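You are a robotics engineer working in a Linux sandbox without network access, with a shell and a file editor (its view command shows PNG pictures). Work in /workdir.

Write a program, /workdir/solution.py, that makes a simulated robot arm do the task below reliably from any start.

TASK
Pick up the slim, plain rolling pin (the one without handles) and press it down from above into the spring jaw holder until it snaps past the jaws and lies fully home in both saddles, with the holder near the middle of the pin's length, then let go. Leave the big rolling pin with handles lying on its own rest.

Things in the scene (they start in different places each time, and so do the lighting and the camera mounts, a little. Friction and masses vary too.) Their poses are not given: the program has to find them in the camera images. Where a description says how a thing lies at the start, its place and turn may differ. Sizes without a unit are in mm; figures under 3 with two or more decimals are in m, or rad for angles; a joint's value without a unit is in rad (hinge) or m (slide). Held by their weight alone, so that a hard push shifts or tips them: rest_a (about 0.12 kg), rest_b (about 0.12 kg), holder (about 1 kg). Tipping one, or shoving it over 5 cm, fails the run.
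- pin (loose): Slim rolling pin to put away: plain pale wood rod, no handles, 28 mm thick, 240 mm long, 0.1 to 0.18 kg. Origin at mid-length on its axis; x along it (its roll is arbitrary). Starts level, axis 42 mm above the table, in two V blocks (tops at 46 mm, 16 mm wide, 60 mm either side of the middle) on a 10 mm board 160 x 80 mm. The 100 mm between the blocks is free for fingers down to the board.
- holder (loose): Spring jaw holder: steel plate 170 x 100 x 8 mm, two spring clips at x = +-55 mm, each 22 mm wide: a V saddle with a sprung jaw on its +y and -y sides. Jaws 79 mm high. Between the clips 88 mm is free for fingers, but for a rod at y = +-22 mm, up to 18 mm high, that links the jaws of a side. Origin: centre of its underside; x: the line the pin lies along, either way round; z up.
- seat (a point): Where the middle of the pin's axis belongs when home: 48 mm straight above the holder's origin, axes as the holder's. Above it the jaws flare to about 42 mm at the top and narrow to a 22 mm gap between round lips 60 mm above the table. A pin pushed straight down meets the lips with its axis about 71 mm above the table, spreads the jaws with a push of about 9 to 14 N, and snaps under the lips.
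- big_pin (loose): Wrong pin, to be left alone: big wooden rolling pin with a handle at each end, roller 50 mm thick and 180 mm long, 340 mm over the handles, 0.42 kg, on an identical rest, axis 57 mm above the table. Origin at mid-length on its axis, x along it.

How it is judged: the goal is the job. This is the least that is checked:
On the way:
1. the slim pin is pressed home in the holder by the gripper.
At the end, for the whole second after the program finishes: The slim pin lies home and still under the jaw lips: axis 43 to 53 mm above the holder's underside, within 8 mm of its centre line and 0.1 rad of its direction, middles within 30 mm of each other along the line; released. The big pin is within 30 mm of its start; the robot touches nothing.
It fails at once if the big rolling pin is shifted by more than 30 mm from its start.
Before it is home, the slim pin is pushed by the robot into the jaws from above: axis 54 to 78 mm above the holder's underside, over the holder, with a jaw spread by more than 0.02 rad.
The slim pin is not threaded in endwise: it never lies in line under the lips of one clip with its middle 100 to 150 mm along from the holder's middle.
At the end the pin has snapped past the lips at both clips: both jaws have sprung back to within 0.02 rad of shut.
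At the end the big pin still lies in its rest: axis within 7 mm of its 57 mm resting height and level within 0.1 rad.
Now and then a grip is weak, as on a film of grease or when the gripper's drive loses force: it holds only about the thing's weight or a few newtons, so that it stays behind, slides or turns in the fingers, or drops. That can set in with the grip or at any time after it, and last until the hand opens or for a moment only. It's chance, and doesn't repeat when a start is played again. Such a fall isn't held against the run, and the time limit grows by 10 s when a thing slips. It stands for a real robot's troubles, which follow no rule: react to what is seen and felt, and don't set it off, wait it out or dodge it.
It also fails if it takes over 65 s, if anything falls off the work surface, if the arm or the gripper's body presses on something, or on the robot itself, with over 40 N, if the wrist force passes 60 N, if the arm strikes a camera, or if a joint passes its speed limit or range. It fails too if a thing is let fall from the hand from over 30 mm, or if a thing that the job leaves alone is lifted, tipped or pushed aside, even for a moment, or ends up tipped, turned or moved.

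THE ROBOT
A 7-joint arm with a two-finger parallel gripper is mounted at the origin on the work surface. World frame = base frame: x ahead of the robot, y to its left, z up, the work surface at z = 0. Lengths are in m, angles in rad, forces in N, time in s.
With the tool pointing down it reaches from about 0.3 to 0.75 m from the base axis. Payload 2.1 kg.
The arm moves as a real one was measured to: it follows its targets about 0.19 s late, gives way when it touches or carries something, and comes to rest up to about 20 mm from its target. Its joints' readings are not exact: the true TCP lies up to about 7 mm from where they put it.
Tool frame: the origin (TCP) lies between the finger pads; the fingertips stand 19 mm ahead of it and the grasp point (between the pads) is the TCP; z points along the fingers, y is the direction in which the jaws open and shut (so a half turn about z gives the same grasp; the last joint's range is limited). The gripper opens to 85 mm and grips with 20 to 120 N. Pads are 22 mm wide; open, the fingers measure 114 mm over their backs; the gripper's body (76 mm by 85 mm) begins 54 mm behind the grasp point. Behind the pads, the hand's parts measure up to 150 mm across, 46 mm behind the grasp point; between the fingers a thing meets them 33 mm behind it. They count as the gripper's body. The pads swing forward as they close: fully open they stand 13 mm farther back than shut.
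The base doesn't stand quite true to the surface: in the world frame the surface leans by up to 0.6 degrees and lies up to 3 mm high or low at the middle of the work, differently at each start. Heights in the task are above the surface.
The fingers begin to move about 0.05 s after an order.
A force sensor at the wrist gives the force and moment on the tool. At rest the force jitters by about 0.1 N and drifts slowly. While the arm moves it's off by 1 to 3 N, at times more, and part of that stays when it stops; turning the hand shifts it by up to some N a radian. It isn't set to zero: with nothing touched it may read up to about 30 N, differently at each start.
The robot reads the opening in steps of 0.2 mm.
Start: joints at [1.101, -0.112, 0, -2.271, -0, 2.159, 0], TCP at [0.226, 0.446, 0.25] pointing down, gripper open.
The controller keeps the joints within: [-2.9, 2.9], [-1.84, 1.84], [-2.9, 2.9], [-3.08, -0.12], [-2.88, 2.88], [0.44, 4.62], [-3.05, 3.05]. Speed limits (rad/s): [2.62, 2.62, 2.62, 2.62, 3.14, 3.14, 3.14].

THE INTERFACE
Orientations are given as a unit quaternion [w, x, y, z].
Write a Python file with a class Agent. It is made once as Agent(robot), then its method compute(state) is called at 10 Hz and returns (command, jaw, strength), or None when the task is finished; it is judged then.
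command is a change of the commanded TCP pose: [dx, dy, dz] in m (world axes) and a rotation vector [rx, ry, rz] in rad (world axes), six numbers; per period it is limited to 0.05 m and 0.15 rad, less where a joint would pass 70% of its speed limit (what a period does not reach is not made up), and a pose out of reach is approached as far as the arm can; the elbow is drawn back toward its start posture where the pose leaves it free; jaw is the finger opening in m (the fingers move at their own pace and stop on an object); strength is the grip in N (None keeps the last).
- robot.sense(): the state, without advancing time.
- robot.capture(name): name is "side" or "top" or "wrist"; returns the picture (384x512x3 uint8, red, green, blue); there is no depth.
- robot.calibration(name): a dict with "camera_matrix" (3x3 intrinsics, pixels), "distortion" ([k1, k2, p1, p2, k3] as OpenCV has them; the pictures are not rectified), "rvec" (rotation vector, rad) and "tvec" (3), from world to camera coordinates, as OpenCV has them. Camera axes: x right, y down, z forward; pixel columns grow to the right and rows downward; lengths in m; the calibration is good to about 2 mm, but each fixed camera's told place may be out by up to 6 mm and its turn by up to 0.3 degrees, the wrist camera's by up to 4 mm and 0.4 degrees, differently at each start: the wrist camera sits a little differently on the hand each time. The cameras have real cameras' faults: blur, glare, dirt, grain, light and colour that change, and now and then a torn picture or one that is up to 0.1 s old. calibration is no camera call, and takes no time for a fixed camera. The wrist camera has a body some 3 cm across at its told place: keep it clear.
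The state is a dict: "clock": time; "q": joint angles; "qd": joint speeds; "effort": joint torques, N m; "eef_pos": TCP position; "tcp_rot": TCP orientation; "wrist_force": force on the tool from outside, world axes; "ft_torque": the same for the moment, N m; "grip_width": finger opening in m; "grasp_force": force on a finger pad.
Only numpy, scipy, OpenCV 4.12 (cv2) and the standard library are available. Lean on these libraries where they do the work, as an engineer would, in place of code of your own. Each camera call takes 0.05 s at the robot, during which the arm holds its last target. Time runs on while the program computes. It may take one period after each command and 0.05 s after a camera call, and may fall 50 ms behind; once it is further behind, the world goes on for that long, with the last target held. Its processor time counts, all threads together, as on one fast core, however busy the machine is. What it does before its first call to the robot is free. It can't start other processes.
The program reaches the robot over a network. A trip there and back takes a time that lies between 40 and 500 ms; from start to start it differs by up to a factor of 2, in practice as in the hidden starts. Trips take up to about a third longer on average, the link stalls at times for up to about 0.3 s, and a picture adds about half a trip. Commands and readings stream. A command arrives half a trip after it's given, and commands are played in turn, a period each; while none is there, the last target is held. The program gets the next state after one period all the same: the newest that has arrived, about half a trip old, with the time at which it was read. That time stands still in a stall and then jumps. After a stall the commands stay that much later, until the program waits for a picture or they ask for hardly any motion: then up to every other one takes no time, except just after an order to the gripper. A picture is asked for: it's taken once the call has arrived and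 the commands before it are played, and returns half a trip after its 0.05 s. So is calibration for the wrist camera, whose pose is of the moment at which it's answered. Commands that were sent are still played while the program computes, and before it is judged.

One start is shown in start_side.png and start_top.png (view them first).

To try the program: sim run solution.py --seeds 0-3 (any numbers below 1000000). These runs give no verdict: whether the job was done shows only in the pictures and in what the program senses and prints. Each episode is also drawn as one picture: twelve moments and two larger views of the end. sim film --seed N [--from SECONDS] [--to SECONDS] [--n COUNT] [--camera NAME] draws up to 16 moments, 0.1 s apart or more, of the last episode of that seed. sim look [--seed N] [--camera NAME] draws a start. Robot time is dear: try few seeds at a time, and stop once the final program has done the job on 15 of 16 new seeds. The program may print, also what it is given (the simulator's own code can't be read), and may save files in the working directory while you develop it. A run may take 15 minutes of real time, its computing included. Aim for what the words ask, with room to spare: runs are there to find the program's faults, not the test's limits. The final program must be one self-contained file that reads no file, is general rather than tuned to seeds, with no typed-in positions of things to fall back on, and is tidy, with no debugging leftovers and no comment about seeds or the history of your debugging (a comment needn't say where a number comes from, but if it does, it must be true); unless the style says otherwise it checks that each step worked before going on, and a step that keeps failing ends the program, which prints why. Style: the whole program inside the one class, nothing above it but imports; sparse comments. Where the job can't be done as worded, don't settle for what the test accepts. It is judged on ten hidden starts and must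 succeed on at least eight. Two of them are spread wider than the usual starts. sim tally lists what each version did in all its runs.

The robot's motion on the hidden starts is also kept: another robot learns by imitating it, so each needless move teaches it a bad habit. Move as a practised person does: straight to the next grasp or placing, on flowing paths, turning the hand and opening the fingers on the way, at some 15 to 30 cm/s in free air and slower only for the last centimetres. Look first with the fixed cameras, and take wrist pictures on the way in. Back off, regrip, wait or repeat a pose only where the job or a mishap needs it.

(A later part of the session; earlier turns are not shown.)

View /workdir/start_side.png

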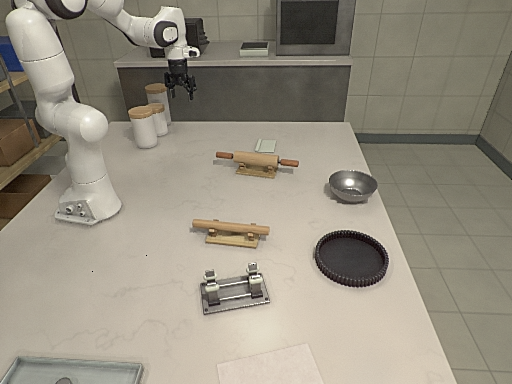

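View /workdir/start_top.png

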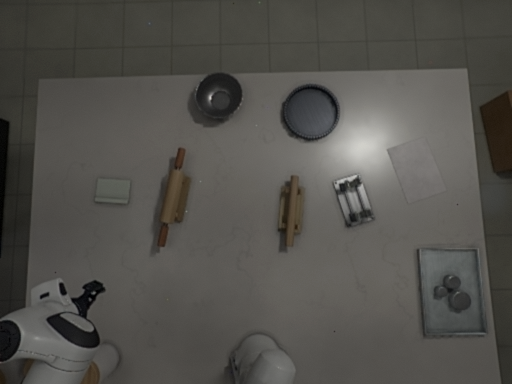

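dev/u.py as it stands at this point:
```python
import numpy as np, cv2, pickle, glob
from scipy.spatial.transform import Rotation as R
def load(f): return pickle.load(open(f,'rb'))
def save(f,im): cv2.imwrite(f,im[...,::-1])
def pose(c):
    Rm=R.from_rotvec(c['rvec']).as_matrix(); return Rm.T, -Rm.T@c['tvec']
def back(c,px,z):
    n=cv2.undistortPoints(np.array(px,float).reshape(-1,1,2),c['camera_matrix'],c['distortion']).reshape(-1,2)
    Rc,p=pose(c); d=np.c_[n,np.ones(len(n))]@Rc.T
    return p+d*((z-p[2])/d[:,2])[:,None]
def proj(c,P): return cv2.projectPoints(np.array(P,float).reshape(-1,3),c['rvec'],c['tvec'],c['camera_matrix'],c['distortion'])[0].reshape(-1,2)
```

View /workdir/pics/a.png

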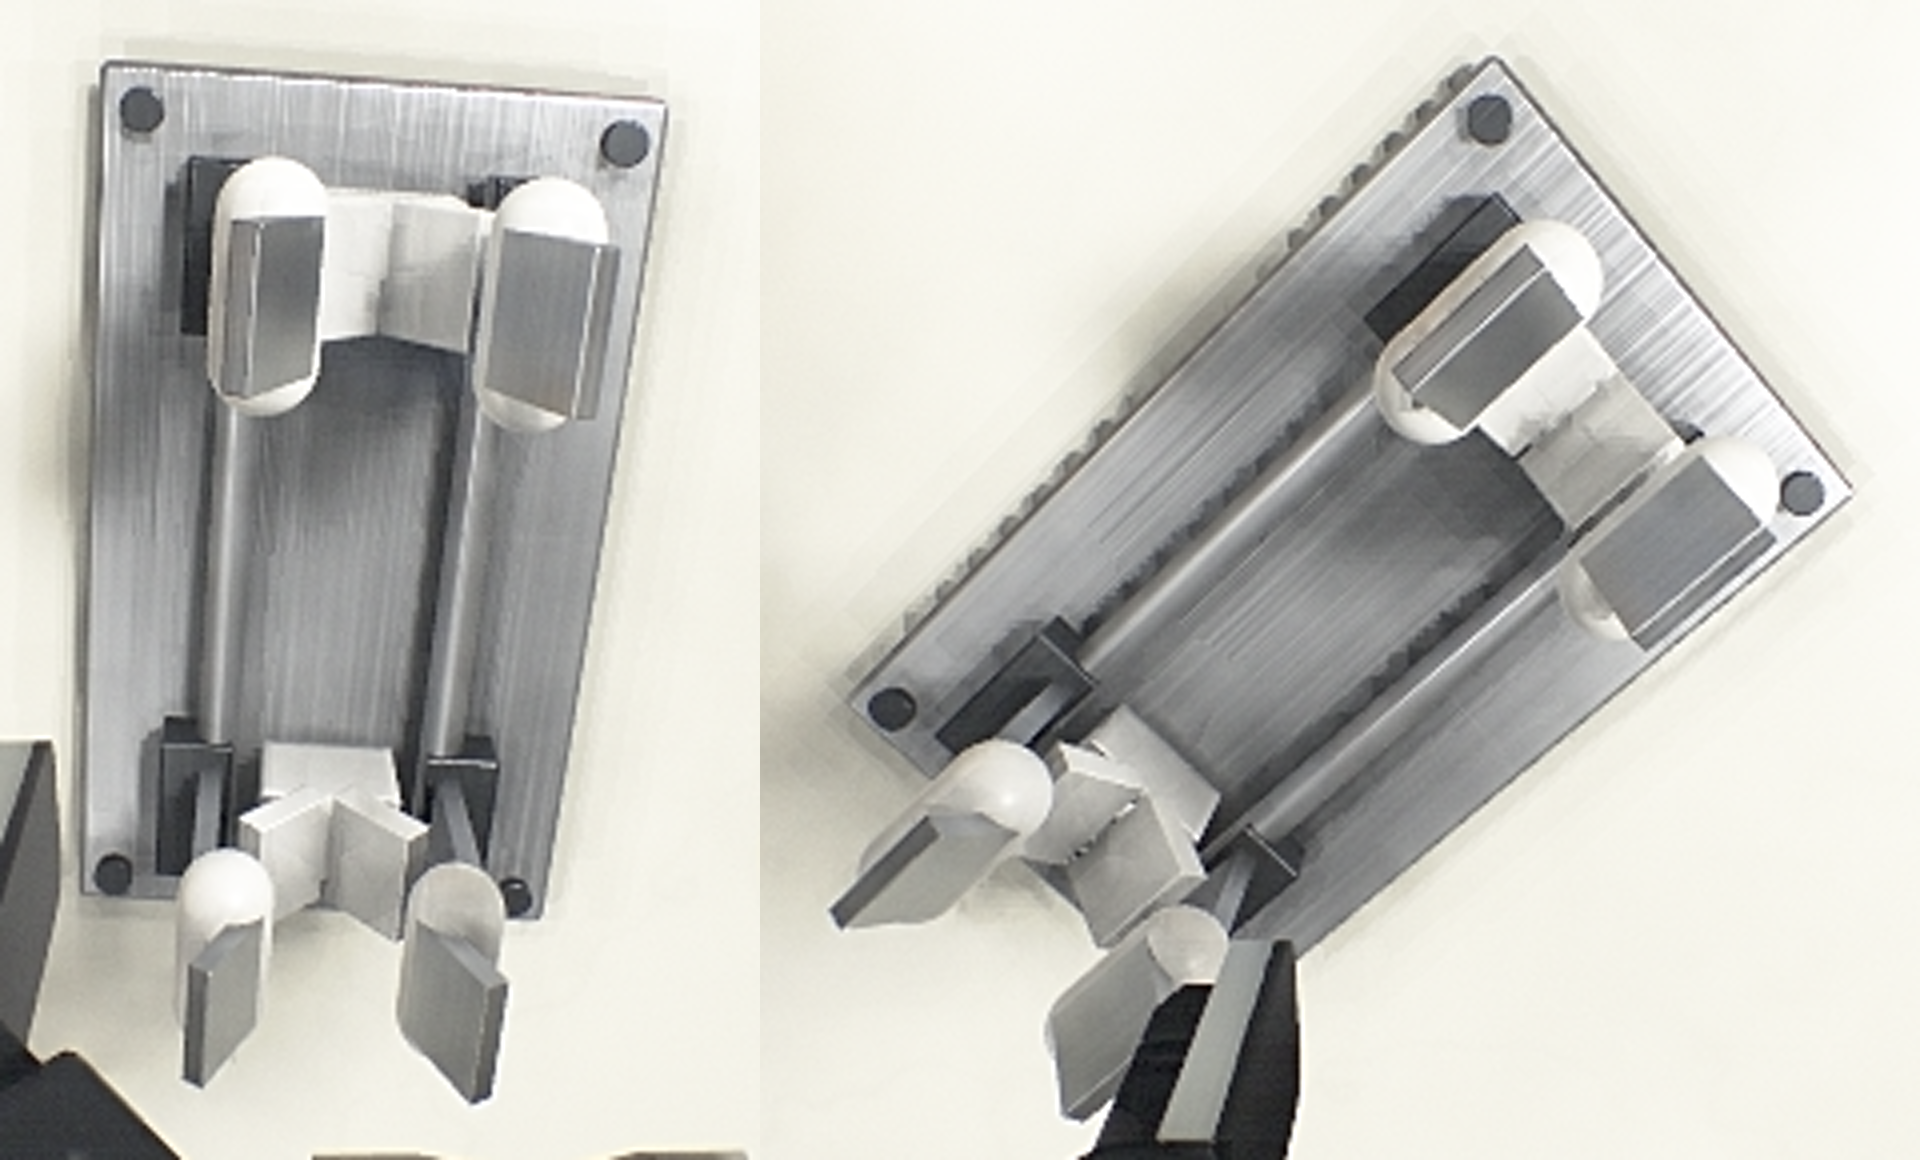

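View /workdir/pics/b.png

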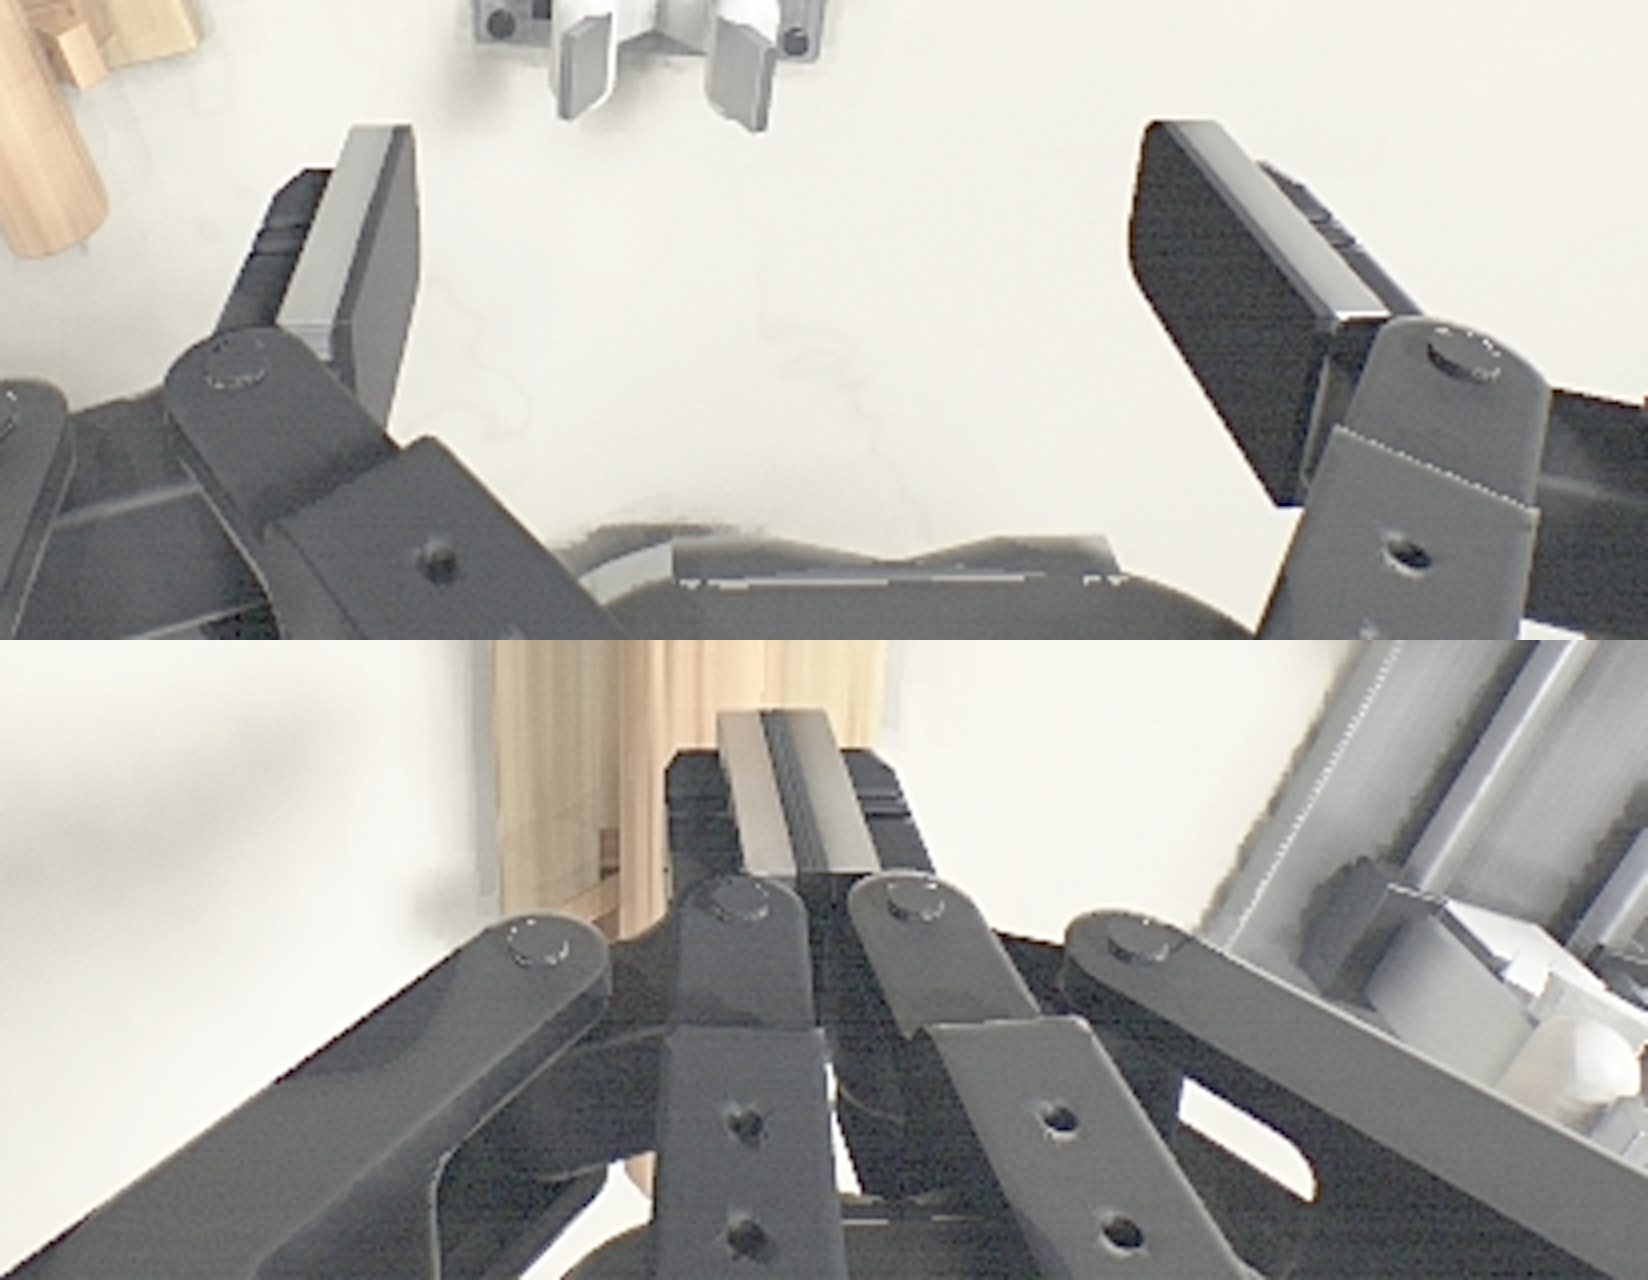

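```bash
cd /workdir/dev; cat > geo.py <<'E'
from u import *
from scipy.optimize import least_squares
np.set_printoptions(precision=1,suppress=True,linewidth=200)
log,pics=load('../data/m0.pkl')
w=[p for p in pics if p['name']=='wrist'][1:]
f1=lambda x,y:(190+(x+.5)/4-.5,70+(y+.5)/4-.5)
f2=lambda x,y:(70+(x-760+.5)/4-.5,20+(y+.5)/4-.5)
pts={'cTL':((104,62),(1493,56)),'cTR':((667,100),(1853,491)),'cBL':((82,892),(850,706)),
's1':((142,110),(1489,119)),'s2':((625,143),(1803,493)),'s3':((113,874),(892,709)),
'blk':((191,157),(1497,197)),'blk2':((182,333),(1367,321)),'blk3':((163,743),(1040,635)),'blk4':((232,744),(1093,682)),'blk5':((496,765),(1297,873)),
'jaw1':((232,220),(1527,243)),'jaw1b':((250,220),(1541,261)),'jaw2':((222,393),(1391,376)),'jaw3':((618,246),(1776,538)),'jaw4':((592,419),(1646,651)),
'jaw5':((186,1082),(829,912)),'jaw6':((202,1087),(843,928)),'jaw7':((189,965),(932,815)),'sad':((378,336),(1517,457))}
def ray(c,p):
    n=cv2.undistortPoints(np.array(p,float).reshape(-1,1,2),c['camera_matrix'],c['distortion']).ravel()
    Rc,o=pose(c); d=Rc@np.r_[n,1]; return o,d/np.linalg.norm(d)
def pnp(c,P,p):
    ok,r,t=cv2.solvePnP(np.array(P,float),np.array(p,float),c['camera_matrix'],c['distortion'],c['rvec'].copy().reshape(3,1),np.array([[0],[0],[.25]]),False,cv2.SOLVEPNP_SQPNP)
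    return dict(c,rvec=r.ravel(),tvec=t.ravel())
c1=pnp(w[1]['cal'],[[-.085,-.05,.008],[-.085,.05,.008],[.085,.05,.008],[.085,-.05,.008]],[f1(104,62),f1(667,100),f1(541,918),f1(82,892)])
S=back(c1,[f1(142,110),f1(625,143),f1(514,897),f1(113,874)],.010);print(S*1e3, pose(c1)[1]*1e3)
c2=pnp(w[2]['cal'],[[-.085,-.05,.008],[-.085,.05,.008],[.085,-.05,.008],S[0],S[1],S[3]],[f2(1493,56),f2(1853,491),f2(850,706),f2(1489,119),f2(1803,493),f2(892,709)])
print(pose(c2)[1]*1e3,pose(w[1]['cal'])[1]*1e3,pose(w[2]['cal'])[1]*1e3)
for k,(a,b) in pts.items():
    A=np.zeros((3,3));B=np.zeros(3)
    for c,p in((c1,f1(*a)),(c2,f2(*b))):
        o,d=ray(c,p);M=np.eye(3)-np.outer(d,d);A+=M;B+=M@o
    print(k,np.linalg.solve(A,B)*1e3)
print('lip',back(c1,[f1(275,156),f1(265,416),f1(208,320),f1(322,320),f1(550,179),f1(225,850)],.06)*1e3)
print('rod',back(c1,[f1(208,600),f1(241,600),f1(445,600),f1(478,600)],.014)*1e3)
print('screw',back(c1,[f1(120,110),f1(164,110)],.01)*1e3)
print('blk',back(c1,[f1(191,157),f1(182,333),f1(163,743),f1(232,744),f1(158,873)],.018)*1e3)
print('jaw',back(c1,[f1(*pts[k][0]) for k in pts if k[:3]=='jaw'],.078)*1e3)
# fingers
st=w[0]['b'];Rt=R.from_quat(st['tcp_rot'],scalar_first=True).as_matrix();Rc,o=pose(w[0]['cal'])
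ct=dict(w[0]['cal'],rvec=R.from_matrix(Rc.T@Rt).as_rotvec(),tvec=Rc.T@(st['eef_pos']-o))
for P in [[-11,42.5,6],[11,42.5,6],[11,42.5,-31.5],[-11,42.5,-31.5],[-11,50,6],[-11,-42.5,6],[11,-42.5,6],[11,-42.5,-31.5],[-11,-42.5,-31.5],[-11,-50,6],[-11,0,19],[-11,0,-18.5]]:
    print(P,(proj(ct,np.array(P)/1e3)[0]-[100,224]+.5)*4-.5)
E
python3 geo.py
cat > kin.py <<'E'
from u import *
DH=[(0,.333,0),(0,0,-1),(0,.316,1),(.0825,0,1),(-.0825,.384,-1),(0,0,1),(.088,0,1)]
def fk(q,L=0):
    T=np.eye(4);Z=[];O=[]
    for (a,d,s),t in zip(DH,q):
        ca,sa=(1,0) if s==0 else (0,s); c,n=np.cos(t),np.sin(t)
        T=T@np.array([[c,-n,0,a],[n*ca,c*ca,-sa,-d*sa],[n*sa,c*sa,ca,d*ca],[0,0,0,1]])
        Z.append(T[:3,2]);O.append(T[:3,3])
    p=T[:3,3]+L*T[:3,2];Z=np.array(Z);O=np.array(O)
    return p,T[:3,:3],np.vstack([np.cross(Z,p-O).T,Z.T])
if __name__=='__main__':
    np.set_printoptions(precision=4,suppress=True,linewidth=200)
    log,pics=load('../data/m0.pkl')
    for l in log[::40]:
        p,Rm,J=fk(l['q']);print(Rm.T@(l['eef_pos']-p),R.from_matrix(Rm.T@R.from_quat(l['tcp_rot'],scalar_first=True).as_matrix()).as_rotvec(),l['q'])
E
python3 kin.py
```

```text
[[-77.3 -42.8  10. ]
 [-77.3  43.   10. ]
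 [ 78.8  42.6  10. ]
 [ 78.7 -43.   10. ]] [-80.  -21.9 240. ]
[-58.8 -28.4 239.4] [503.2 225.1 241.4] [519.8 215.3 241.8]
cTL [-85.  -50.1   6.9]
cTR [-85.3  51.5   3.2]
cBL [ 85.6 -49.7   7.3]
s1 [-77.3 -42.7  12.5]
s2 [-77.3  42.7  11.3]
s3 [ 78.2 -43.2  10.6]
blk [-69.9 -33.1  17.2]
blk2 [-40.8 -32.9  25.6]
blk3 [ 43.5 -33.5  15.9]
blk4 [ 46.3 -20.1   9.3]
blk5 [41.1 31.8 21.2]
jaw1 [-65.7 -24.9  81.6]
jaw1b [-65.7 -22.5  80.4]
jaw2 [-42.7 -24.7  77.5]
jaw3 [-65.5  24.3  78.6]
jaw4 [-43.1  23.7  80.8]
jaw5 [ 68.6 -24.8  78.7]
jaw6 [ 67.3 -22.   81. ]
jaw7 [ 42.  -24.9  84.5]
sad [-44.6  -0.8  37.3]
lip [[-72.8 -19.5  60. ]
 [-35.6 -18.4  60. ]
 [-49.2 -27.6  60. ]
 [-50.3 -11.2  60. ]
 [-72.3  19.1  60. ]
 [ 38.3 -20.1  60. ]]
rod [[ 13.1 -26.1  14. ]
 [ 12.6 -19.7  14. ]
 [ 10.1  19.6  14. ]
 [  9.7  26.   14. ]]
screw [[-77.  -46.6  10. ]
 [-77.5 -38.9  10. ]]
blk [[-70.1 -33.3  18. ]
 [-39.4 -33.4  18. ]
 [ 42.4 -33.3  18. ]
 [ 41.7 -19.7  18. ]
 [ 72.3 -33.1  18. ]]
jaw [[-65.3 -24.7  78. ]
 [-65.5 -22.4  78. ]
 [-42.8 -24.6  78. ]
 [-65.3  24.7  78. ]
 [-42.5  24.6  78. ]
 [ 69.5 -24.1  78. ]
 [ 70.3 -21.5  78. ]
 [ 47.2 -24.7  78. ]]
[-11, 42.5, 6] [406.7  88.3]
[11, 42.5, 6] [416.8 248.7]
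[11, 42.5, -31.5] [357.8 490.2]
[-11, 42.5, -31.5] [340.3 295.4]
[-11, 50, 6] [342.1  88.1]
[-11, -42.5, 6] [1138.1   87. ]
[11, -42.5, 6] [1113.5  246.9]
[11, -42.5, -31.5] [1262.3  487.8]
[-11, -42.5, -31.5] [1304.1  292.6]
[-11, -50, 6] [1201.7   86.6]
[-11, 0, 19] [761.7  38.1]
[-11, 0, -18.5] [803.7 210.5]
[ 0.     -0.      0.2614] [ 0. -0. -0.] [ 1.101  -0.1045  0.     -2.2701 -0.      2.1592  0.    ]
[-0.     -0.      0.2614] [ 0. -0.  0.] [ 0.4906  0.4256 -0.1365 -1.9014  0.0647  2.3103  0.5647]
[-0.     -0.      0.2614] [0. 0. 0.] [ 0.2019  0.1354 -0.1274 -2.135   0.0024  2.2834  0.0075]
[ 0.     -0.      0.2614] [ 0. -0.  0.] [ 0.118   0.228  -0.0404 -2.2169  0.0047  2.4323  0.0455]
[ 0.     -0.      0.2614] [ 0. -0.  0.] [ 0.0835  0.2385 -0.026  -2.1984  0.0047  2.4334  0.0463]
[ 0.     -0.      0.2614] [0. 0. 0.] [ 0.0787  0.223  -0.0206 -2.2157  0.0047  2.4333  0.0463]
```

```bash
cd /workdir/dev; cat > idj.py <<'E'
from kin import *
np.set_printoptions(precision=1,suppress=True,linewidth=200)
log,pics=load('../data/m0.pkl')
for i,l in enumerate(log):
    q=l['q'].copy()
    for _ in range(5):
        p,Rm,J=fk(q,.2614)
        e=np.r_[l['cp']-p,(R.from_quat(l['cq'],scalar_first=True)*R.from_matrix(Rm).inv()).as_rotvec()]
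        Jr=J[:,[0,1,3,4,5,6]]
        q[[0,1,3,4,5,6]]+=np.linalg.solve(Jr,e)
    if i%2==0: print('%.2f'%l['clock'],(q-l['q'])*1e3,l['qd']*1e3, '%.1f'%(l['q'][2]*1e3))
E
python3 idj.py
```

```text
0.00 [-6.1 -0.5  0.  -1.1 -0.   0.7  3.8] [-1.2 -0.5 -1.2 -0.4  0.5  1.7  0.4] 0.0
1.01 [-51.4  -2.7   0.   -7.6  -0.    5.2  31.4] [ 0.7 -1.   1.   0.5 -0.2 -0.7 -1.2] 0.0
1.21 [-126.4    1.     0.   -10.7   -0.9   12.6   80.8] [-21.5  -0.3 -72.    0.8  -0.1  -0.6   4.4] -5.5
1.41 [-189.3   20.1    0.     2.1   -3.    20.   128.4] [-179.2    1.6 -149.5   -6.5   -0.9   -0.6  163.2] -27.3
1.60 [-225.7   58.6    0.    39.9   -3.6   24.8  167.1] [-279.4   28.3 -212.6   -0.6   -0.3    0.8  258.7] -62.5
1.80 [-233.   111.6    0.   104.4    3.8   16.1  191.6] [-335.1   72.1 -235.5    2.8   -9.5   84.2  346.6] -108.1
2.00 [-219.1  163.3    0.   174.5   19.8   -5.5  201.1] [-354.6  196.9 -233.   181.3    0.3   31.2  403.6] -155.9
2.20 [-189.4  191.9    0.   217.2   44.1  -24.3  192.2] [-348.2  323.4 -205.8  340.8    0.4    1.6  434.8] -200.6
2.41 [-145.   185.7    0.   222.7   62.4  -44.3  161.9] [-324.3  403.3 -150.8  431.2  105.4    0.2  395.4] -238.4
2.60 [-98.6 149.8   0.  191.7  56.8 -58.7 123.9] [-290.9  409.4  -83.7  447.5  128.9    0.7  345.8] -261.3
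2.80 [-41.6  81.    0.  115.   39.2 -58.1  65.8] [-236.3  332.5   -8.8  385.2   88.8  -56.4  267.7] -270.8
3.00 [ -6.7  29.    0.   52.7  28.2 -45.1  26.6] [-103.9  176.1    1.2  215.    22.4  -53.9  124.4] -270.9
3.20 [  0.9  10.3   0.   29.3  24.7 -38.6  13.2] [-67.4  22.3  87.5  39.1   0.7 -14.   52.8] -263.0
3.40 [ -2.2   8.4   0.   25.8  18.1 -36.6  10. ] [-75.    0.3  91.5  10.8   0.5  -2.1  21.2] -244.4
3.60 [ -2.1  10.2   0.   21.3  13.2 -30.   11.1] [-81.7   0.2  82.2   3.5   0.7  -0.2   5.3] -227.1
4.17 [-0.2 30.3  0.  -0.2 11.7 11.4 10.3] [ 0.4 -0.3  1.  -0.2  0.6 -0.2  0.3] -203.2
4.37 [  0.4  65.2   0.  -25.3  20.6  72.2   3.6] [-64.6  28.9  69.1   0.9  -0.4   0.1   4.8] -195.6
4.58 [  2.1  86.    0.  -43.1  26.7 127.5  -0.5] [-74.6 157.2  78.  -32.6  -0.2 126.9  -0.6] -179.8
4.78 [  2.5  75.2   0.  -35.   27.5 113.7  -1. ] [ -68.4  227.6   80.  -111.    -1.1  323.9    0.8] -164.0
4.97 [  1.3  35.    0.  -18.2  20.5  60.9   3.6] [-61.4 214.9  72.6 -67.3   0.4 267.9   0. ] -149.3
5.17 [  0.6   0.    0.  -11.1  13.   22.7   8.3] [-50.9 114.8  54.9  -6.1   0.7 106.6   0.6] -136.5
5.38 [  0.7  -9.5   0.  -11.1   7.4  14.7  11.5] [-38.2   2.   40.2  -0.1   0.1  19.6   4.3] -126.6
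5.57 [  1.   -9.8   0.  -11.2   3.1  13.7  13.3] [-38.6  -0.3  40.2   0.5  -0.7   1.9   5.6] -119.1
5.77 [ 3.  -8.8  0.  -9.1  0.7 12.7 -6. ] [-35.9   0.9  37.3   1.  -18.2   3.4  13.1] -111.3
6.35 [  16.5   -0.3    0.     5.5    0.9    6.7 -142.5] [ 0.   0.5  0.5  0.9 -0.9  0.1  1. ] -100.2
6.55 [  33.1   13.7    0.    28.7    7.2   -2.6 -341.9] [ -57.1    0.5  112.9    0.4  -97.9    6.3 -160.5] -90.7
6.76 [  38.    27.8    0.    52.4    6.9  -12.6 -429. ] [ -95.    -0.7  200.4   18.1  -96.    -0.1 -778.9] -56.8
6.95 [  32.5   37.4    0.    62.3    2.3  -19.  -378.1] [ -96.4   10.9  217.1   57.4 -109.7   -0.2 -971.8] -15.5
7.16 [  14.    31.     0.    48.6   -1.5  -20.  -190.5] [ -61.7   63.6  163.6   90.5  -91.1    1.3 -833.1] 25.4
7.36 [  0.9  18.7   0.   32.5  -3.  -20.3 -59.9] [  -4.    52.5   46.6   60.8  -31.2   -0.5 -370.8] 47.1
7.55 [ -1.4  12.5   0.   25.7  -2.8 -20.2 -24.2] [ -2.2  13.3  -0.7  14.3   0.1   1.5 -72.1] 49.8
7.76 [ -1.4  11.8   0.   24.5  -2.9 -20.3 -17.7] [  0.5   1.1   1.4   2.7   0.9  -0.9 -11.6] 49.8
7.96 [ -5.4   5.4   0.   16.9  -2.5 -19.2 -13.6] [ 0.1 -1.1 -0.3 -0.2 -0.3 -0.6 -6.4] 49.8
8.53 [-35.3 -39.    0.  -33.5   0.1 -13.1   5.3] [-0.6 -1.  -0.3  0.   1.  -0.1  0.4] 49.8
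8.72 [ -84.8 -110.6    0.  -109.5    6.3   -8.4   31.6] [ -0.7  -0.2 -61.8   0.2  -0.4   0.7   0.5] 45.8
8.93 [-126.  -185.     0.  -180.8   18.3  -11.6   55.7] [ -97.3 -119.3 -124.2 -124.3   31.1   -1.1    0.7] 24.1
9.13 [-147.7 -213.9    0.  -195.9   15.9  -24.2   74.1] [-171.3 -335.6 -159.5 -331.5   69.1   -0.5   61.4] -3.7
9.32 [-151.2 -197.9    0.  -165.6   10.6  -42.3   74.8] [-202.6 -422.3 -183.2 -388.5   45.6   -0.1  106.1] -37.1
9.53 [-127.1 -152.6    0.  -114.2    7.8  -51.5   64.1] [-212.  -387.1 -177.  -316.5   11.7  -70.9  111.2] -74.0
9.72 [-75.1 -96.9   0.  -67.7   9.5 -42.   46.7] [-197.3 -293.8 -136.7 -207.    -0.9  -84.7   91.7] -106.3
9.93 [-18.4 -48.3   0.  -35.1  11.9 -26.9  29.9] [-141.6 -170.6  -58.8 -109.9   -1.3  -55.6   58.3] -127.4
10.13 [  3.5 -26.9   0.  -20.4  12.3 -21.5  21.5] [-25.8 -47.4  -0.2 -41.1   0.    0.4  33.1] -130.9
10.33 [  3.2 -24.5   0.  -16.6  12.2 -21.6  16.2] [ -0.6  -0.8   8.5 -10.8  -0.5   0.5  15.6] -130.0
10.53 [  1.2 -24.6   0.  -15.8  11.8 -21.5  14.3] [-25.8  -0.4  34.8   1.4  -0.1   0.1   6.8] -126.3
11.12 [  1.4 -12.6   0.  -23.9  12.1  -1.5  13.6] [-0.5 -0.  -0.2  0.1 -0.   0.4  0.4] -111.8
11.31 [  1.3  17.9   0.  -40.9  17.3  46.1  10. ] [-18.1   0.5  18.2  -9.1  -0.3  -0.2  -1.3] -110.9
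11.52 [  1.5  57.7   0.  -48.4  23.3 102.2   5.8] [-33.5   3.7  34.6 -83.9  -1.5  -1.1  -0.6] -105.0
11.71 [  2.   82.8   0.  -38.3  28.3 125.5   2.4] [ -33.9  123.7   34.2 -122.8    0.4  245.7   -0.1] -98.5
11.92 [  1.9  60.5   0.  -19.8  28.7  85.7   2. ] [-31.1 221.3  34.4 -79.9   5.9 284.5  -0.4] -91.3
12.11 [  1.4  19.7   0.  -10.1  24.8  38.8   3.5] [-28.9 185.4  30.3 -23.1   8.1 188.5   0.3] -85.0
12.32 [ 1.4 -5.4  0.  -9.  22.4 16.3  4.9] [-24.9  45.7  22.9   0.3   0.   35.9  -0. ] -79.3
12.51 [ 1.4 -7.2  0.  -9.  21.  14.5  5.9] [-22.    0.9  21.9  -0.3  -0.4   5.4   0.5] -75.1
12.71 [ 1.5 -7.3  0.  -9.  19.6 14.2  6.9] [-18.5   0.7  19.4   0.    1.4   0.3  -0.3] -71.0
13.29 [ 5.2 -7.1  0.  -8.6 17.  14.  12.3] [ 0.4  0.4  0.9 -0.2  1.2 -0.1 -0.5] -63.4
13.49 [ 8.6 -6.7  0.  -8.2 16.9 13.8 16.1] [-4.9  0.9 10.   0.4  0.1  2.   0.3] -63.0
13.69 [ 9.4 -6.5  0.  -7.7 15.6 13.7 18.5] [-1.7  1.5 21.5  1.3 -0.3  1.  20. ] -59.3
13.90 [ 8.7 -6.2  0.  -7.2 14.1 13.4 18.8] [-0.3 -0.7 20.1 -0.2  0.3  1.2 21.3] -54.7
14.09 [ 8.7 -5.9  0.  -6.6 12.9 13.1 19.5] [-1.  -0.  18.6 -0.1 -0.3  0.3 18.1] -51.0
14.29 [ 8.8 -5.5  0.  -6.1 11.6 12.9 20.1] [ 0.8  0.9 17.2 -0.5 -0.4 -0.2 19.3] -47.4
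14.49 [ 5.3 -5.6  0.  -6.1 10.4 12.9 17.1] [-0.3  0.5 19.  -0.4 -1.1  0.7 19.3] -43.9
14.70 [ 1.8 -5.6  0.  -6.1  9.2 12.8 14.3] [-0.4 -0.  11.7  0.5 -0.9 -0.3 11.1] -40.4
14.90 [-2.6 -6.   0.  -6.7  8.7 13.  10.1] [-6.5  0.   4.6  1.1 -0.2  0.  -0.2] -39.2
15.09 [-5.6 -6.4  0.  -7.2  8.4 13.1  6.8] [-10.2  -0.2   3.8   0.3  -0.5   0.    0.5] -38.2
15.30 [-6.5 -6.7  0.  -7.7  8.2 13.3  3.2] [-18.9  -0.2   0.5   0.1  -0.8   1.1  -0.9] -37.8
15.50 [-6.4 -7.1  0.  -8.2  8.1 13.5 -0.4] [-18.2  -0.6   1.3  -0.3   0.6   0.6  -0.4] -37.6
15.69 [-6.9 -7.4  0.  -8.7  8.1 13.6 -3.9] [-17.4  -0.4   0.5   0.2   0.3   0.8   0.4] -37.4
15.89 [-7.3 -7.7  0.  -9.1  8.  13.7 -7.5] [-18.1   0.1   1.5   0.    0.4   0.2  -0.1] -37.2
16.09 [-4.  -7.6  0.  -9.1  8.  13.8 -7.5] [-17.8   0.6   2.5  -0.9   0.1  -0.1   1.8] -37.0
16.29 [-0.8 -7.7  0.  -9.1  7.8 13.7 -7.4] [-13.4   0.9   3.1   0.   -0.3   0.9   1. ] -36.7
16.50 [-0.4 -2.8  0.  -1.8  7.7 11.3 -7.5] [-4.8  0.9  8.1  0.7  0.4  0.3 -0. ] -35.5
16.70 [-1.1  2.1  0.   5.5  7.4  9.  -7.5] [-5.1 -0.2  5.8 -0.2  0.2 -0.4  0.4] -34.2
16.89 [-1.3  7.   0.  12.8  7.3  6.2 -7.7] [-7.  -0.   5.3  0.2 -0.6  3.2 -0.3] -33.2
17.10 [-1.2 11.9  0.  20.1  7.1  3.1 -7.7] [-6.5 -0.   6.5 -0.6 -0.1  3.  -0.3] -32.1
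17.29 [-1.3 16.9  0.  26.3  7.   0.6 -7.8] [-5.2  0.4  4.4 11.8 -0.2  0.9 -0.2] -31.2
17.50 [-1.3 21.7  0.  30.3  6.8 -1.8 -7.9] [-5.1  3.9  4.4 19.4  0.2  0.3  0.1] -30.3
17.70 [-1.1 19.1  0.  25.4  6.5 -1.8 -7.7] [-5.2 20.3  3.  29.   0.9  1.3 -0. ] -29.5
17.90 [-0.9 14.2  0.  19.2  6.1 -1.9 -7.4] [-3.8 21.9  3.7 25.5 -1.2  0.  -1.2] -28.7
18.10 [-0.6  6.6  0.   9.3  5.8  0.7 -6.9] [-3.2  5.5  4.4  4.3 -0.2 -0.6  0.9] -28.0
18.29 [-0.4  1.4  0.   1.7  5.3  3.1 -6.5] [-2.1  0.6  3.   0.2  1.  -0.4 -0. ] -27.3
18.50 [-0.3 -3.5  0.  -5.6  5.   5.5 -6. ] [-2.3  0.   2.9 -0.1  0.3 -0.4 -0.4] -26.7
18.70 [ -0.3  -8.4   0.  -13.    4.5   7.9  -5.5] [-1.9 -0.8  3.9 -0.2  0.3 -0.6  0.7] -26.0
18.89 [ -0.2 -13.3   0.  -20.2   4.2  10.3  -5. ] [-2.2  0.9  1.4 -0.3  0.2  0.2  0.4] -25.5
19.09 [ -0.2 -18.3   0.  -27.3   3.8  12.7  -4.6] [-1.7 -0.3  3.7 -6.3  0.8 -0.7 -0.9] -25.0
19.29 [ -0.3 -18.2   0.  -24.9   3.7  12.7  -4.5] [ -0.9  -0.4   2.7 -16.7   1.4  -0.   -0. ] -24.5
19.50 [ -0.5 -18.3   0.  -21.8   3.5  12.7  -4.4] [ -1.5  -0.4   1.2 -10.1   0.    0.    1.3] -24.1
19.70 [ -0.6 -22.1   0.  -20.3   3.2   8.1  -4.2] [-1.9  0.3  1.9  0.5 -0.5  0.3 -0.7] -23.7
19.89 [ -0.5 -25.9   0.  -19.5   2.9   3.5  -4. ] [-1.3  0.3  1.8 -0.1 -0.  -0.   0.3] -23.4
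20.09 [ -0.6 -29.7   0.  -18.6   2.6  -1.1  -3.8] [-0.7 -0.7  3.1 -1.7  0.4  0.7  0.2] -23.1
20.29 [ -0.6 -32.5   0.  -17.8   2.4  -5.8  -3.6] [ -1.3 -11.7   1.3   0.3  -0.3  -0.2  -0.4] -22.8
20.49 [ -0.7 -33.    0.  -16.8   2.2 -10.4  -3.5] [ -0.8 -19.9   0.1  -0.4   0.9   0.1  -1.1] -22.5
20.69 [ -0.7 -32.9   0.  -15.9   1.9 -15.   -3.3] [ -1.2 -18.    1.2   0.5  -0.1   1.1  -0.6] -22.3
20.89 [ -0.7 -29.6   0.  -15.9   1.9 -15.1  -3.2] [ -0.3 -16.9   1.    0.4   0.2  -0.1   0.2] -22.0
21.09 [ -0.7 -26.4   0.  -15.9   1.8 -15.1  -3.2] [ -1.4 -12.2   1.4   0.6   1.   -0.2  -0.4] -21.8
21.29 [ -0.7 -21.7   0.  -16.8   1.9 -10.4  -3.3] [-0.4  0.8 -0.1  0.3 -0.8 -0.5 -0.5] -21.6
21.50 [ -0.7 -17.9   0.  -17.8   2.   -5.7  -3.4] [-1.3  0.3  1.8 -0.8  0.3  0.1  0.2] -21.5
21.70 [ -0.6 -14.1   0.  -18.5   2.1  -1.1  -3.4] [-0.6  0.2  1.3 -4.   0.7 -0.3  1. ] -21.3
21.89 [ -0.6 -10.3   0.  -17.8   2.2   3.5  -3.5] [ -1.1  -0.2   1.6 -10.9   0.1  -1.5  -0.3] -21.2
22.09 [ -0.6  -6.6   0.  -16.2   2.3   8.1  -3.5] [ -0.7  -0.    0.6 -11.8   0.8   0.4   0.1] -21.0
22.29 [ -0.6  -2.7   0.  -14.7   2.4  12.8  -3.6] [-0.5 -1.2  1.4 -9.7 -1.1 -0.1 -0.4] -20.8
22.49 [ -0.6  -2.7   0.  -12.4   2.4  12.7  -3.6] [ -0.8  -0.6   0.6 -11.9  -0.7  -0.8   0.8] -20.7
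22.70 [ -0.5  -2.7   0.  -10.2   2.4  12.8  -3.6] [-0.9 -0.1  1.3 -6.3  0.6 -0.6 -0.1] -20.6
22.89 [-0.6 -2.7  0.  -9.7  2.3 12.7 -3.5] [-1.2  0.7  0.2  0.5 -1.4 -1.2 -0.5] -20.5
23.10 [-0.6 -2.7  0.  -9.7  2.2 12.8 -3.5] [-0.1 -0.6  0.5 -0.3  0.1 -0.5 -0.8] -20.4
23.30 [-0.5 -2.7  0.  -9.7  2.2 12.7 -3.6] [ 0.  -0.3 -0.4 -0.3  0.2 -0.1 -0.5] -20.3
23.49 [-0.7 -2.8  0.  -9.7  2.2 12.7 -3.5] [-0.8 -0.1 -0.3 -0.4 -0.6  0.5 -0.2] -20.2
23.69 [-0.6 -2.8  0.  -9.7  2.2 12.8 -3.5] [-1.3  1.1  0.2  0.4  0.6 -1.4  0. ] -20.1
23.89 [-0.5 -2.8  0.  -9.7  2.2 12.8 -3.4] [-0.2 -0.2  0.3 -0.3  0.2 -0.8 -0.2] -20.1
```

```bash
cd /workdir/dev; python3 -c "
from kin import *
np.set_printoptions(precision=2,suppress=True,linewidth=200)
log,pics=load('../data/m0.pkl')
for l in log[110:]: print('%.2f'%l['clock'],(l['cp']-l['eef_pos'])*1e3,l['effort'])
" | awk 'NR%2==0'
```

```text
13.79 [0.73 6.57 1.68] [ -0.94 -37.09   0.63  20.58   1.06   3.14   0.44]
13.99 [0.84 6.24 1.69] [ -0.96 -37.09   0.63  20.62   1.01   3.14   0.45]
14.19 [0.98 6.18 1.72] [ -0.92 -37.09   0.7   20.63   0.96   3.13   0.44]
14.40 [1.14 4.99 1.74] [ -0.91 -37.08   0.72  20.69   0.9    3.14   0.45]
14.60 [1.25 2.96 1.74] [ -0.86 -37.08   0.74  20.72   0.85   3.13   0.44]
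14.80 [1.36 0.65 1.77] [ -1.06 -37.08   0.65  20.71   0.83   3.13   0.45]
14.99 [ 1.36 -1.32  1.77] [ -0.95 -37.07   0.76  20.73   0.8    3.13   0.43]
15.20 [ 1.29 -2.53  1.76] [ -1.06 -37.08   0.67  20.68   0.76   3.13   0.35]
15.40 [ 1.14 -2.58  1.75] [ -0.95 -37.1    0.77  20.65   0.72   3.13   0.26]
15.59 [ 1.04 -2.78  1.79] [ -0.93 -37.11   0.78  20.62   0.68   3.12   0.18]
15.80 [ 0.9  -2.94  1.76] [ -0.96 -37.11   0.76  20.6    0.65   3.12   0.09]
15.99 [ 0.81 -2.22  1.79] [ -0.96 -37.11   0.77  20.56   0.61   3.13  -0.  ]
16.19 [ 0.7  -0.42  1.79] [ -0.96 -37.12   0.76  20.54   0.58   3.13  -0.08]
16.39 [1.6  0.78 1.75] [ -0.82 -37.13   0.89  20.53   0.55   3.14  -0.1 ]
16.59 [3.62 0.58 1.77] [ -0.97 -37.12   0.78  20.54   0.54   3.12  -0.07]
16.79 [5.63 0.39 1.8 ] [ -0.97 -37.02   0.78  20.96   0.53   3.13  -0.08]
17.00 [7.47 0.5  1.75] [ -0.94 -36.89   0.81  21.41   0.51   3.14  -0.09]
17.19 [9.24 0.56 1.62] [ -0.95 -36.71   0.81  21.73   0.51   3.12  -0.08]
17.40 [9.92 0.52 0.57] [ -0.96 -36.25   0.81  21.68   0.48   3.    -0.09]
17.59 [ 9.25  0.48 -0.44] [ -0.95 -36.1    0.81  21.68   0.47   2.9   -0.09]
17.80 [ 7.08  0.46 -0.55] [ -0.96 -36.38   0.83  21.73   0.47   2.85  -0.1 ]
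17.99 [ 4.59  0.45 -0.12] [ -0.94 -36.67   0.84  21.7    0.47   2.83  -0.1 ]
18.20 [2.35 0.46 0.18] [ -0.96 -36.66   0.84  21.75   0.45   2.83  -0.09]
18.39 [0.35 0.35 0.16] [ -0.94 -36.75   0.84  21.31   0.44   2.81  -0.08]
18.59 [-1.66  0.2   0.17] [ -0.94 -36.86   0.85  20.85   0.43   2.78  -0.08]
18.79 [-3.62  0.09  0.18] [ -0.95 -36.97   0.86  20.39   0.42   2.76  -0.07]
19.00 [-5.61  0.01  0.17] [ -0.96 -37.07   0.85  19.91   0.42   2.73  -0.06]
19.20 [-5.92 -0.07  0.73] [ -0.95 -37.45   0.86  19.87   0.41   2.82  -0.06]
19.39 [-4.4  -0.08  1.94] [ -0.95 -37.86   0.86  19.88   0.41   2.93  -0.05]
19.59 [-3.42 -0.16  3.72] [ -0.96 -37.92   0.86  19.91   0.39   2.97  -0.05]
19.79 [-3.37 -0.14  5.75] [ -0.95 -37.9    0.87  19.88   0.39   2.95  -0.05]
20.00 [-3.35 -0.13  7.77] [ -0.96 -38.46   0.88  20.23   0.39   2.9   -0.06]
20.20 [-3.4  -0.18  9.67] [ -0.95 -38.91   0.88  20.52   0.39   2.84  -0.05]
20.39 [-3.85 -0.23 10.49] [ -0.95 -38.8    0.88  20.51   0.38   2.67  -0.04]
20.59 [-4.64 -0.31 10.42] [ -0.96 -38.61   0.88  20.47   0.38   2.49  -0.05]
20.80 [-5.46 -0.38  9.34] [ -0.95 -38.56   0.87  20.5    0.37   2.33  -0.05]
21.00 [-6.13 -0.43  7.55] [ -0.95 -38.52   0.88  20.55   0.38   2.17  -0.05]
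21.19 [-6.56 -0.48  5.34] [ -0.96 -38.3    0.87  20.43   0.36   2.13  -0.05]
21.40 [-6.61 -0.51  3.22] [ -0.96 -38.37   0.87  20.48   0.37   2.14  -0.04]
21.60 [-6.65 -0.5   1.15] [ -0.95 -37.82   0.88  20.12   0.37   2.19  -0.05]
21.79 [-6.33 -0.45 -0.57] [ -0.95 -37.42   0.88  20.     0.36   2.29  -0.05]
22.00 [-5.13 -0.43 -1.6 ] [ -0.95 -37.1    0.88  20.04   0.36   2.46  -0.06]
22.19 [-4.01 -0.35 -2.7 ] [ -0.94 -36.8    0.88  20.     0.36   2.59  -0.05]
22.40 [-2.83 -0.29 -2.73] [ -0.95 -36.43   0.89  19.96   0.36   2.73  -0.05]
22.59 [-1.71 -0.18 -1.86] [ -0.95 -36.1    0.88  19.93   0.35   2.87  -0.05]
22.80 [-1.02 -0.15 -1.3 ] [ -0.95 -36.13   0.9   19.96   0.35   2.89  -0.05]
23.00 [-0.97 -0.14 -1.28] [ -0.96 -36.12   0.89  19.94   0.34   2.89  -0.05]
23.19 [-0.95 -0.15 -1.24] [ -0.95 -36.12   0.89  19.94   0.34   2.88  -0.04]
23.39 [-0.96 -0.21 -1.25] [ -0.95 -36.11   0.89  19.94   0.35   2.89  -0.05]
23.59 [-0.95 -0.16 -1.24] [ -0.95 -36.11   0.89  19.94   0.35   2.89  -0.04]
23.80 [-0.98 -0.15 -1.28] [ -0.95 -36.11   0.9   19.94   0.34   2.88  -0.04]
```

```bash
cd /workdir/dev; which gcc cc g++; cat > dyn.py <<'E'
from u import *
DH=[(0,.333,0),(0,0,-1),(0,.316,1),(.0825,0,1),(-.0825,.384,-1),(0,0,1),(.088,0,1)]
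LK=[(4.97,(.0039,.002,-.0476),(.703,.707,.009)),(.647,(-.003,-.0287,.0035),(.008,.028,.026)),(3.229,(.0275,.039,-.0665),(.037,.036,.011)),(3.588,(-.053,.104,.027),(.026,.0196,.028)),(1.226,(-.012,.041,-.038),(.0355,.029,.0086)),(1.667,(.06,-.014,-.0105),(.002,.004,.005)),(1.9,(0,0,.125),(.02,.02,.007))]
def frames(q):
    T=np.eye(4);F=[]
    for (a,d,s),t in zip(DH,q):
        ca,sa=(1,0) if s==0 else (0,s); c,n=np.cos(t),np.sin(t)
        T=T@np.array([[c,-n,0,a],[n*ca,c*ca,-sa,-d*sa],[n*sa,c*sa,ca,d*ca],[0,0,0,1]]);F.append(T)
    return np.array(F)
def jac(F,p):
    Z=F[:,:3,2];return np.vstack([np.cross(Z,p-F[:,:3,3]).T,Z.T])
def tcp(F,L=.2614): return F[6,:3,3]+L*F[6,:3,2]
def mass(F):
    M=np.zeros((7,7));g=np.zeros(7)
    for i,(m,c,I) in enumerate(LK):
        J=jac(F,F[i,:3,:3]@c+F[i,:3,3]);J[:,i+1:]=0
        Rm=F[i,:3,:3];M+=m*J[:3].T@J[:3]+J[3:].T@Rm@np.diag(I)@Rm.T@J[3:];g+=9.81*m*J[2]
    return M,g
Q0=np.array([1.101,-.112,0,-2.271,0,2.159,0])
def ik(q,p,Rm,k=.05):
    F=frames(q);J=jac(F,tcp(F));q=q+k*(np.eye(7)-np.linalg.pinv(J)@J)@(Q0-q)
    for _ in range(3):
        F=frames(q);J=jac(F,tcp(F))
        q=q+np.linalg.pinv(J)@np.r_[p-tcp(F),R.from_matrix(Rm@F[6,:3,:3].T).as_rotvec()]
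    return q
KQ=np.array([40,30,50,25,35,25,10.]);DQ=np.array([4,6,5,5,3,2,1.])
KX=np.array([400,400,400,15,15,15.]);DX=np.array([37,37,37,2,2,2.])
E
cat > id2.py <<'E'
from dyn import *
np.set_printoptions(precision=2,suppress=True,linewidth=200)
log,pics=load('../data/m0.pkl')
t=np.array([l['clock'] for l in log]);q=np.array([l['q'] for l in log]);qd=np.array([l['qd'] for l in log]);ef=np.array([l['effort'] for l in log])
for k in (.03,.04,.05,.06):
    qt=[];x=q[0]
    for l in log:
        x=ik(x,l['cp'],R.from_quat(l['cq'],scalar_first=True).as_matrix(),k);qt.append(x)
    qt=np.array(qt);print(k,(qt-q)[[26,45,62,100,120,150],2]*1e3)
E
python3 id2.py
```

```text
0.03 [-128.62 -232.4  -251.26 -370.4  -406.76 -420.94]
0.04 [-130.16 -234.53 -253.97 -376.92 -410.47 -422.03]
0.05 [-131.45 -236.1  -255.87 -380.99 -412.09 -422.07]
0.06 [-132.51 -237.28 -257.26 -383.51 -412.69 -421.8 ]
which: no gcc in (/usr/local/sbin:/usr/local/bin:/usr/sbin:/usr/bin:/sbin:/bin)
which: no cc in (/usr/local/sbin:/usr/local/bin:/usr/sbin:/usr/bin:/sbin:/bin)
which: no g++ in (/usr/local/sbin:/usr/local/bin:/usr/sbin:/usr/bin:/sbin:/bin)
```

```bash
cd /workdir/dev; sed -i 's/@(Q0-q)$/@((Q0-q)*np.eye(7)[2])/' dyn.py; sed -i 's/(.03,.04,.05,.06)/(.06,.08,.1,.12)/' id2.py; python3 id2.py
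```

```text
0.06 [ 21.83  -6.28 -18.75   9.55   6.48  10.64]
0.08 [55.89 29.04  0.9  31.19 23.11 20.4 ]
0.1 [84.71 54.17  9.98 44.01 31.63 24.5 ]
0.12 [109.08  72.    12.78  52.58  36.39  26.42]
```

```bash
cd /workdir/dev; cat > id3.py <<'E'
from dyn import *
from scipy.optimize import least_squares
from scipy.interpolate import CubicHermiteSpline
np.set_printoptions(precision=3,suppress=True,linewidth=200)
log,pics=load('../data/m0.pkl')
t=np.array([l['clock'] for l in log]);q=np.array([l['q'] for l in log]);qd=np.array([l['qd'] for l in log]);ef=np.array([l['effort'] for l in log])
tc=t.copy()
for i in range(len(t)-1):
    if t[i+1]-t[i]>.2: tc[i]=t[i+1]-.1
QT={}
for k in (.06,.08,.1):
    qt=[];x=Q0
    for l in log:
        x=ik(x,l['cp']+[0,0,.003],R.from_quat(l['cq'],scalar_first=True).as_matrix(),k);qt.append(x)
    QT[k]=np.array(qt)
import sys
dz=float(sys.argv[1])
for k in (.06,.08,.1):
    qt=[];x=Q0
    for l in log:
        x=ik(x,l['cp']+[0,0,dz],R.from_quat(l['cq'],scalar_first=True).as_matrix(),k);qt.append(x)
    QT[k]=np.array(qt)
dt=.005;T=np.arange(.7,t[-1],dt);sp=CubicHermiteSpline(t,q,qd)
Tc=T[::10];Fs=[frames(x) for x in sp(Tc)]
Ms=np.array([mass(F)[0] for F in Fs]);Js=np.array([jac(F,tcp(F,.107)) for F in Fs]);Jt=np.array([jac(F,tcp(F)) for F in Fs])
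idx=np.clip(np.searchsorted(T,t),0,len(T)-1)
def sim(P):
    B=len(P);x=np.tile(q[0],(B,1));v=np.zeros((B,7));out=np.zeros((len(T),B,7))
    tg=np.zeros((len(T),B,7))
    for b,p in enumerate(P):
        w=(p[0]-.08)/.02;qt=QT[.08]+w*(QT[.1]-QT[.06])/2+w*w*(QT[.1]+QT[.06]-2*QT[.08])/2
        tt=np.c_[tc,tc+.0999].ravel();tt=np.maximum.accumulate(tt);qq=np.stack([np.vstack([Q0,qt[:-1]]),qt],1).reshape(-1,7)
        for j in range(7): tg[:,b,j]=np.interp(T-p[1],tt,qq[:,j])
    Fr=P[:,2:9];ds=P[:,9:16];bias=P[:,16:23];arm=P[:,23];kx=P[:,24];dx=P[:,25]
    for i in range(len(T)):
        if i%10==0:
            J=Js[i//10];K=np.diag(KQ)+kx[:,None,None]*(J.T@(KX[:,None]*J));D=np.eye(7)*(DQ*ds)[:,None]+dx[:,None,None]*(J.T@(DX[:,None]*J))
            M=Ms[i//10]+arm[:,None,None]*np.eye(7)
        c=Fr/np.maximum(np.abs(v),.002)
        A=M+dt*(D+np.eye(7)*c[:,None])
        rhs=(M@v[...,None])[...,0]+dt*((K@(tg[i]-x)[...,None])[...,0]+bias)
        v=np.linalg.solve(A,rhs[...,None])[...,0];x=x+dt*v;out[i]=x
    return out[idx]
def res(P):
    e=sim(P)-q[:,None]
    c=np.einsum('tij,tbj->tbi',Jt[idx//10],e)*[1,1,1,.2,.2,.2]
    return np.concatenate([c,e*.1],2).transpose(1,0,2).reshape(len(P),-1)*1e3
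p0=np.r_[.08,.15,.5,1.2,.7,.9,.4,.4,.2,np.ones(7),np.zeros(7),.15,1,1]
h=np.r_[.002,.003,np.full(7,.02),np.full(7,.03),np.full(7,.02),.01,.02,.02]
def J_(p):
    r=res(np.vstack([p,p+np.diag(h)]));return ((r[1:]-r[0])/h[:,None]).T
s=least_squares(lambda p:res(p[None])[0],p0,J_,x_scale=h,max_nfev=25,bounds=(np.r_[0,0,np.zeros(14),-3*np.ones(7),0,0,0],np.inf))
p=s.x;print(p[:2],p[2:9],p[9:16],p[16:23],p[23:],sep='\n');r=s.fun.reshape(-1,13);print(r.std(0));np.save('par%s.npy'%sys.argv[1],p)
print(r[::8,:6])
E
time python3 id3.py 0.003 > o1 & python3 id3.py 0 > o2; wait; cat o1; head -7 o2
```

```text
[0.082 0.18 ]
[0.442 1.088 0.676 0.909 0.77  0.835 0.458]
[1.263 1.164 1.215 1.132 0.841 1.034 0.9  ]
[ 0.492  1.623 -0.354 -0.673 -0.178  0.211 -0.008]
[0.123 0.877 1.039]
[0.492 0.415 0.52  0.267 0.389 0.3   0.27  0.152 0.259 0.159 0.194 0.301 0.163]
[[-0.     0.001 -0.002 -0.    -0.     0.001]
 [-0.908  0.884 -0.036  0.009 -0.13   0.56 ]
 [-0.356 -0.835 -0.304 -0.488  0.605  0.105]
 [-0.188  0.025  0.452  0.538  0.207 -0.165]
 [ 0.044  0.065  0.274  0.289  0.408  0.126]
 [-0.042  0.016  0.879  0.192  0.059 -0.059]
 [-0.519  0.243  0.663  0.573  0.374  0.02 ]
 [-0.338 -0.421  0.187 -0.216  0.331 -0.035]
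 [-0.128  0.197  0.139 -0.379  0.204 -0.509]
 [-1.192 -2.207  2.3   -0.503  0.07  -0.384]
 [ 0.219 -1.221  0.376 -0.209  0.099 -0.261]
 [-0.004  0.029 -0.167  0.006  0.515 -0.166]
 [ 0.428  0.271 -0.76   0.144  0.295 -0.5  ]
 [-0.523  0.179  0.27   0.049  0.364 -0.571]
 [-0.36   0.054  0.011  0.156  0.2    0.064]
 [-0.15  -0.195 -0.062  0.205  0.067 -0.075]
 [ 0.029  0.409 -0.128  0.184 -0.119 -0.126]
 [ 0.156  0.488 -0.235  0.168 -0.25  -0.095]
 [ 0.308  0.02  -0.275 -0.012 -0.285 -0.097]
 [-0.013 -0.057 -0.066 -0.069 -0.383  0.001]
 [ 0.227 -0.166 -0.453 -0.139 -0.362  0.08 ]
 [ 0.927 -0.208 -0.084 -0.176 -0.647  0.15 ]
 [ 0.553 -0.245 -0.281 -0.224 -0.597  0.212]
 [ 0.248 -0.324 -0.396 -0.267 -0.463  0.268]
 [ 0.446 -0.269  0.071 -0.282 -0.541  0.341]
 [ 0.818 -0.226 -0.035 -0.299 -0.592  0.415]
 [ 0.251 -0.371 -1.011 -0.341 -0.281  0.426]]
[0.082 0.179]
[0.439 1.109 0.668 0.905 0.792 0.859 0.456]
[1.272 1.144 1.266 1.128 0.915 0.983 0.905]
[ 0.499  0.881 -0.367 -0.19  -0.182  0.139 -0.007]
[0.126 0.88  1.047]
[0.549 0.441 0.475 0.287 0.386 0.292 0.274 0.153 0.266 0.142 0.21  0.289 0.17 ]
[[ 0.     0.002  0.001  0.001 -0.001  0.001]

real	0m9.039s
user	0m13.176s
sys	0m0.132s
```

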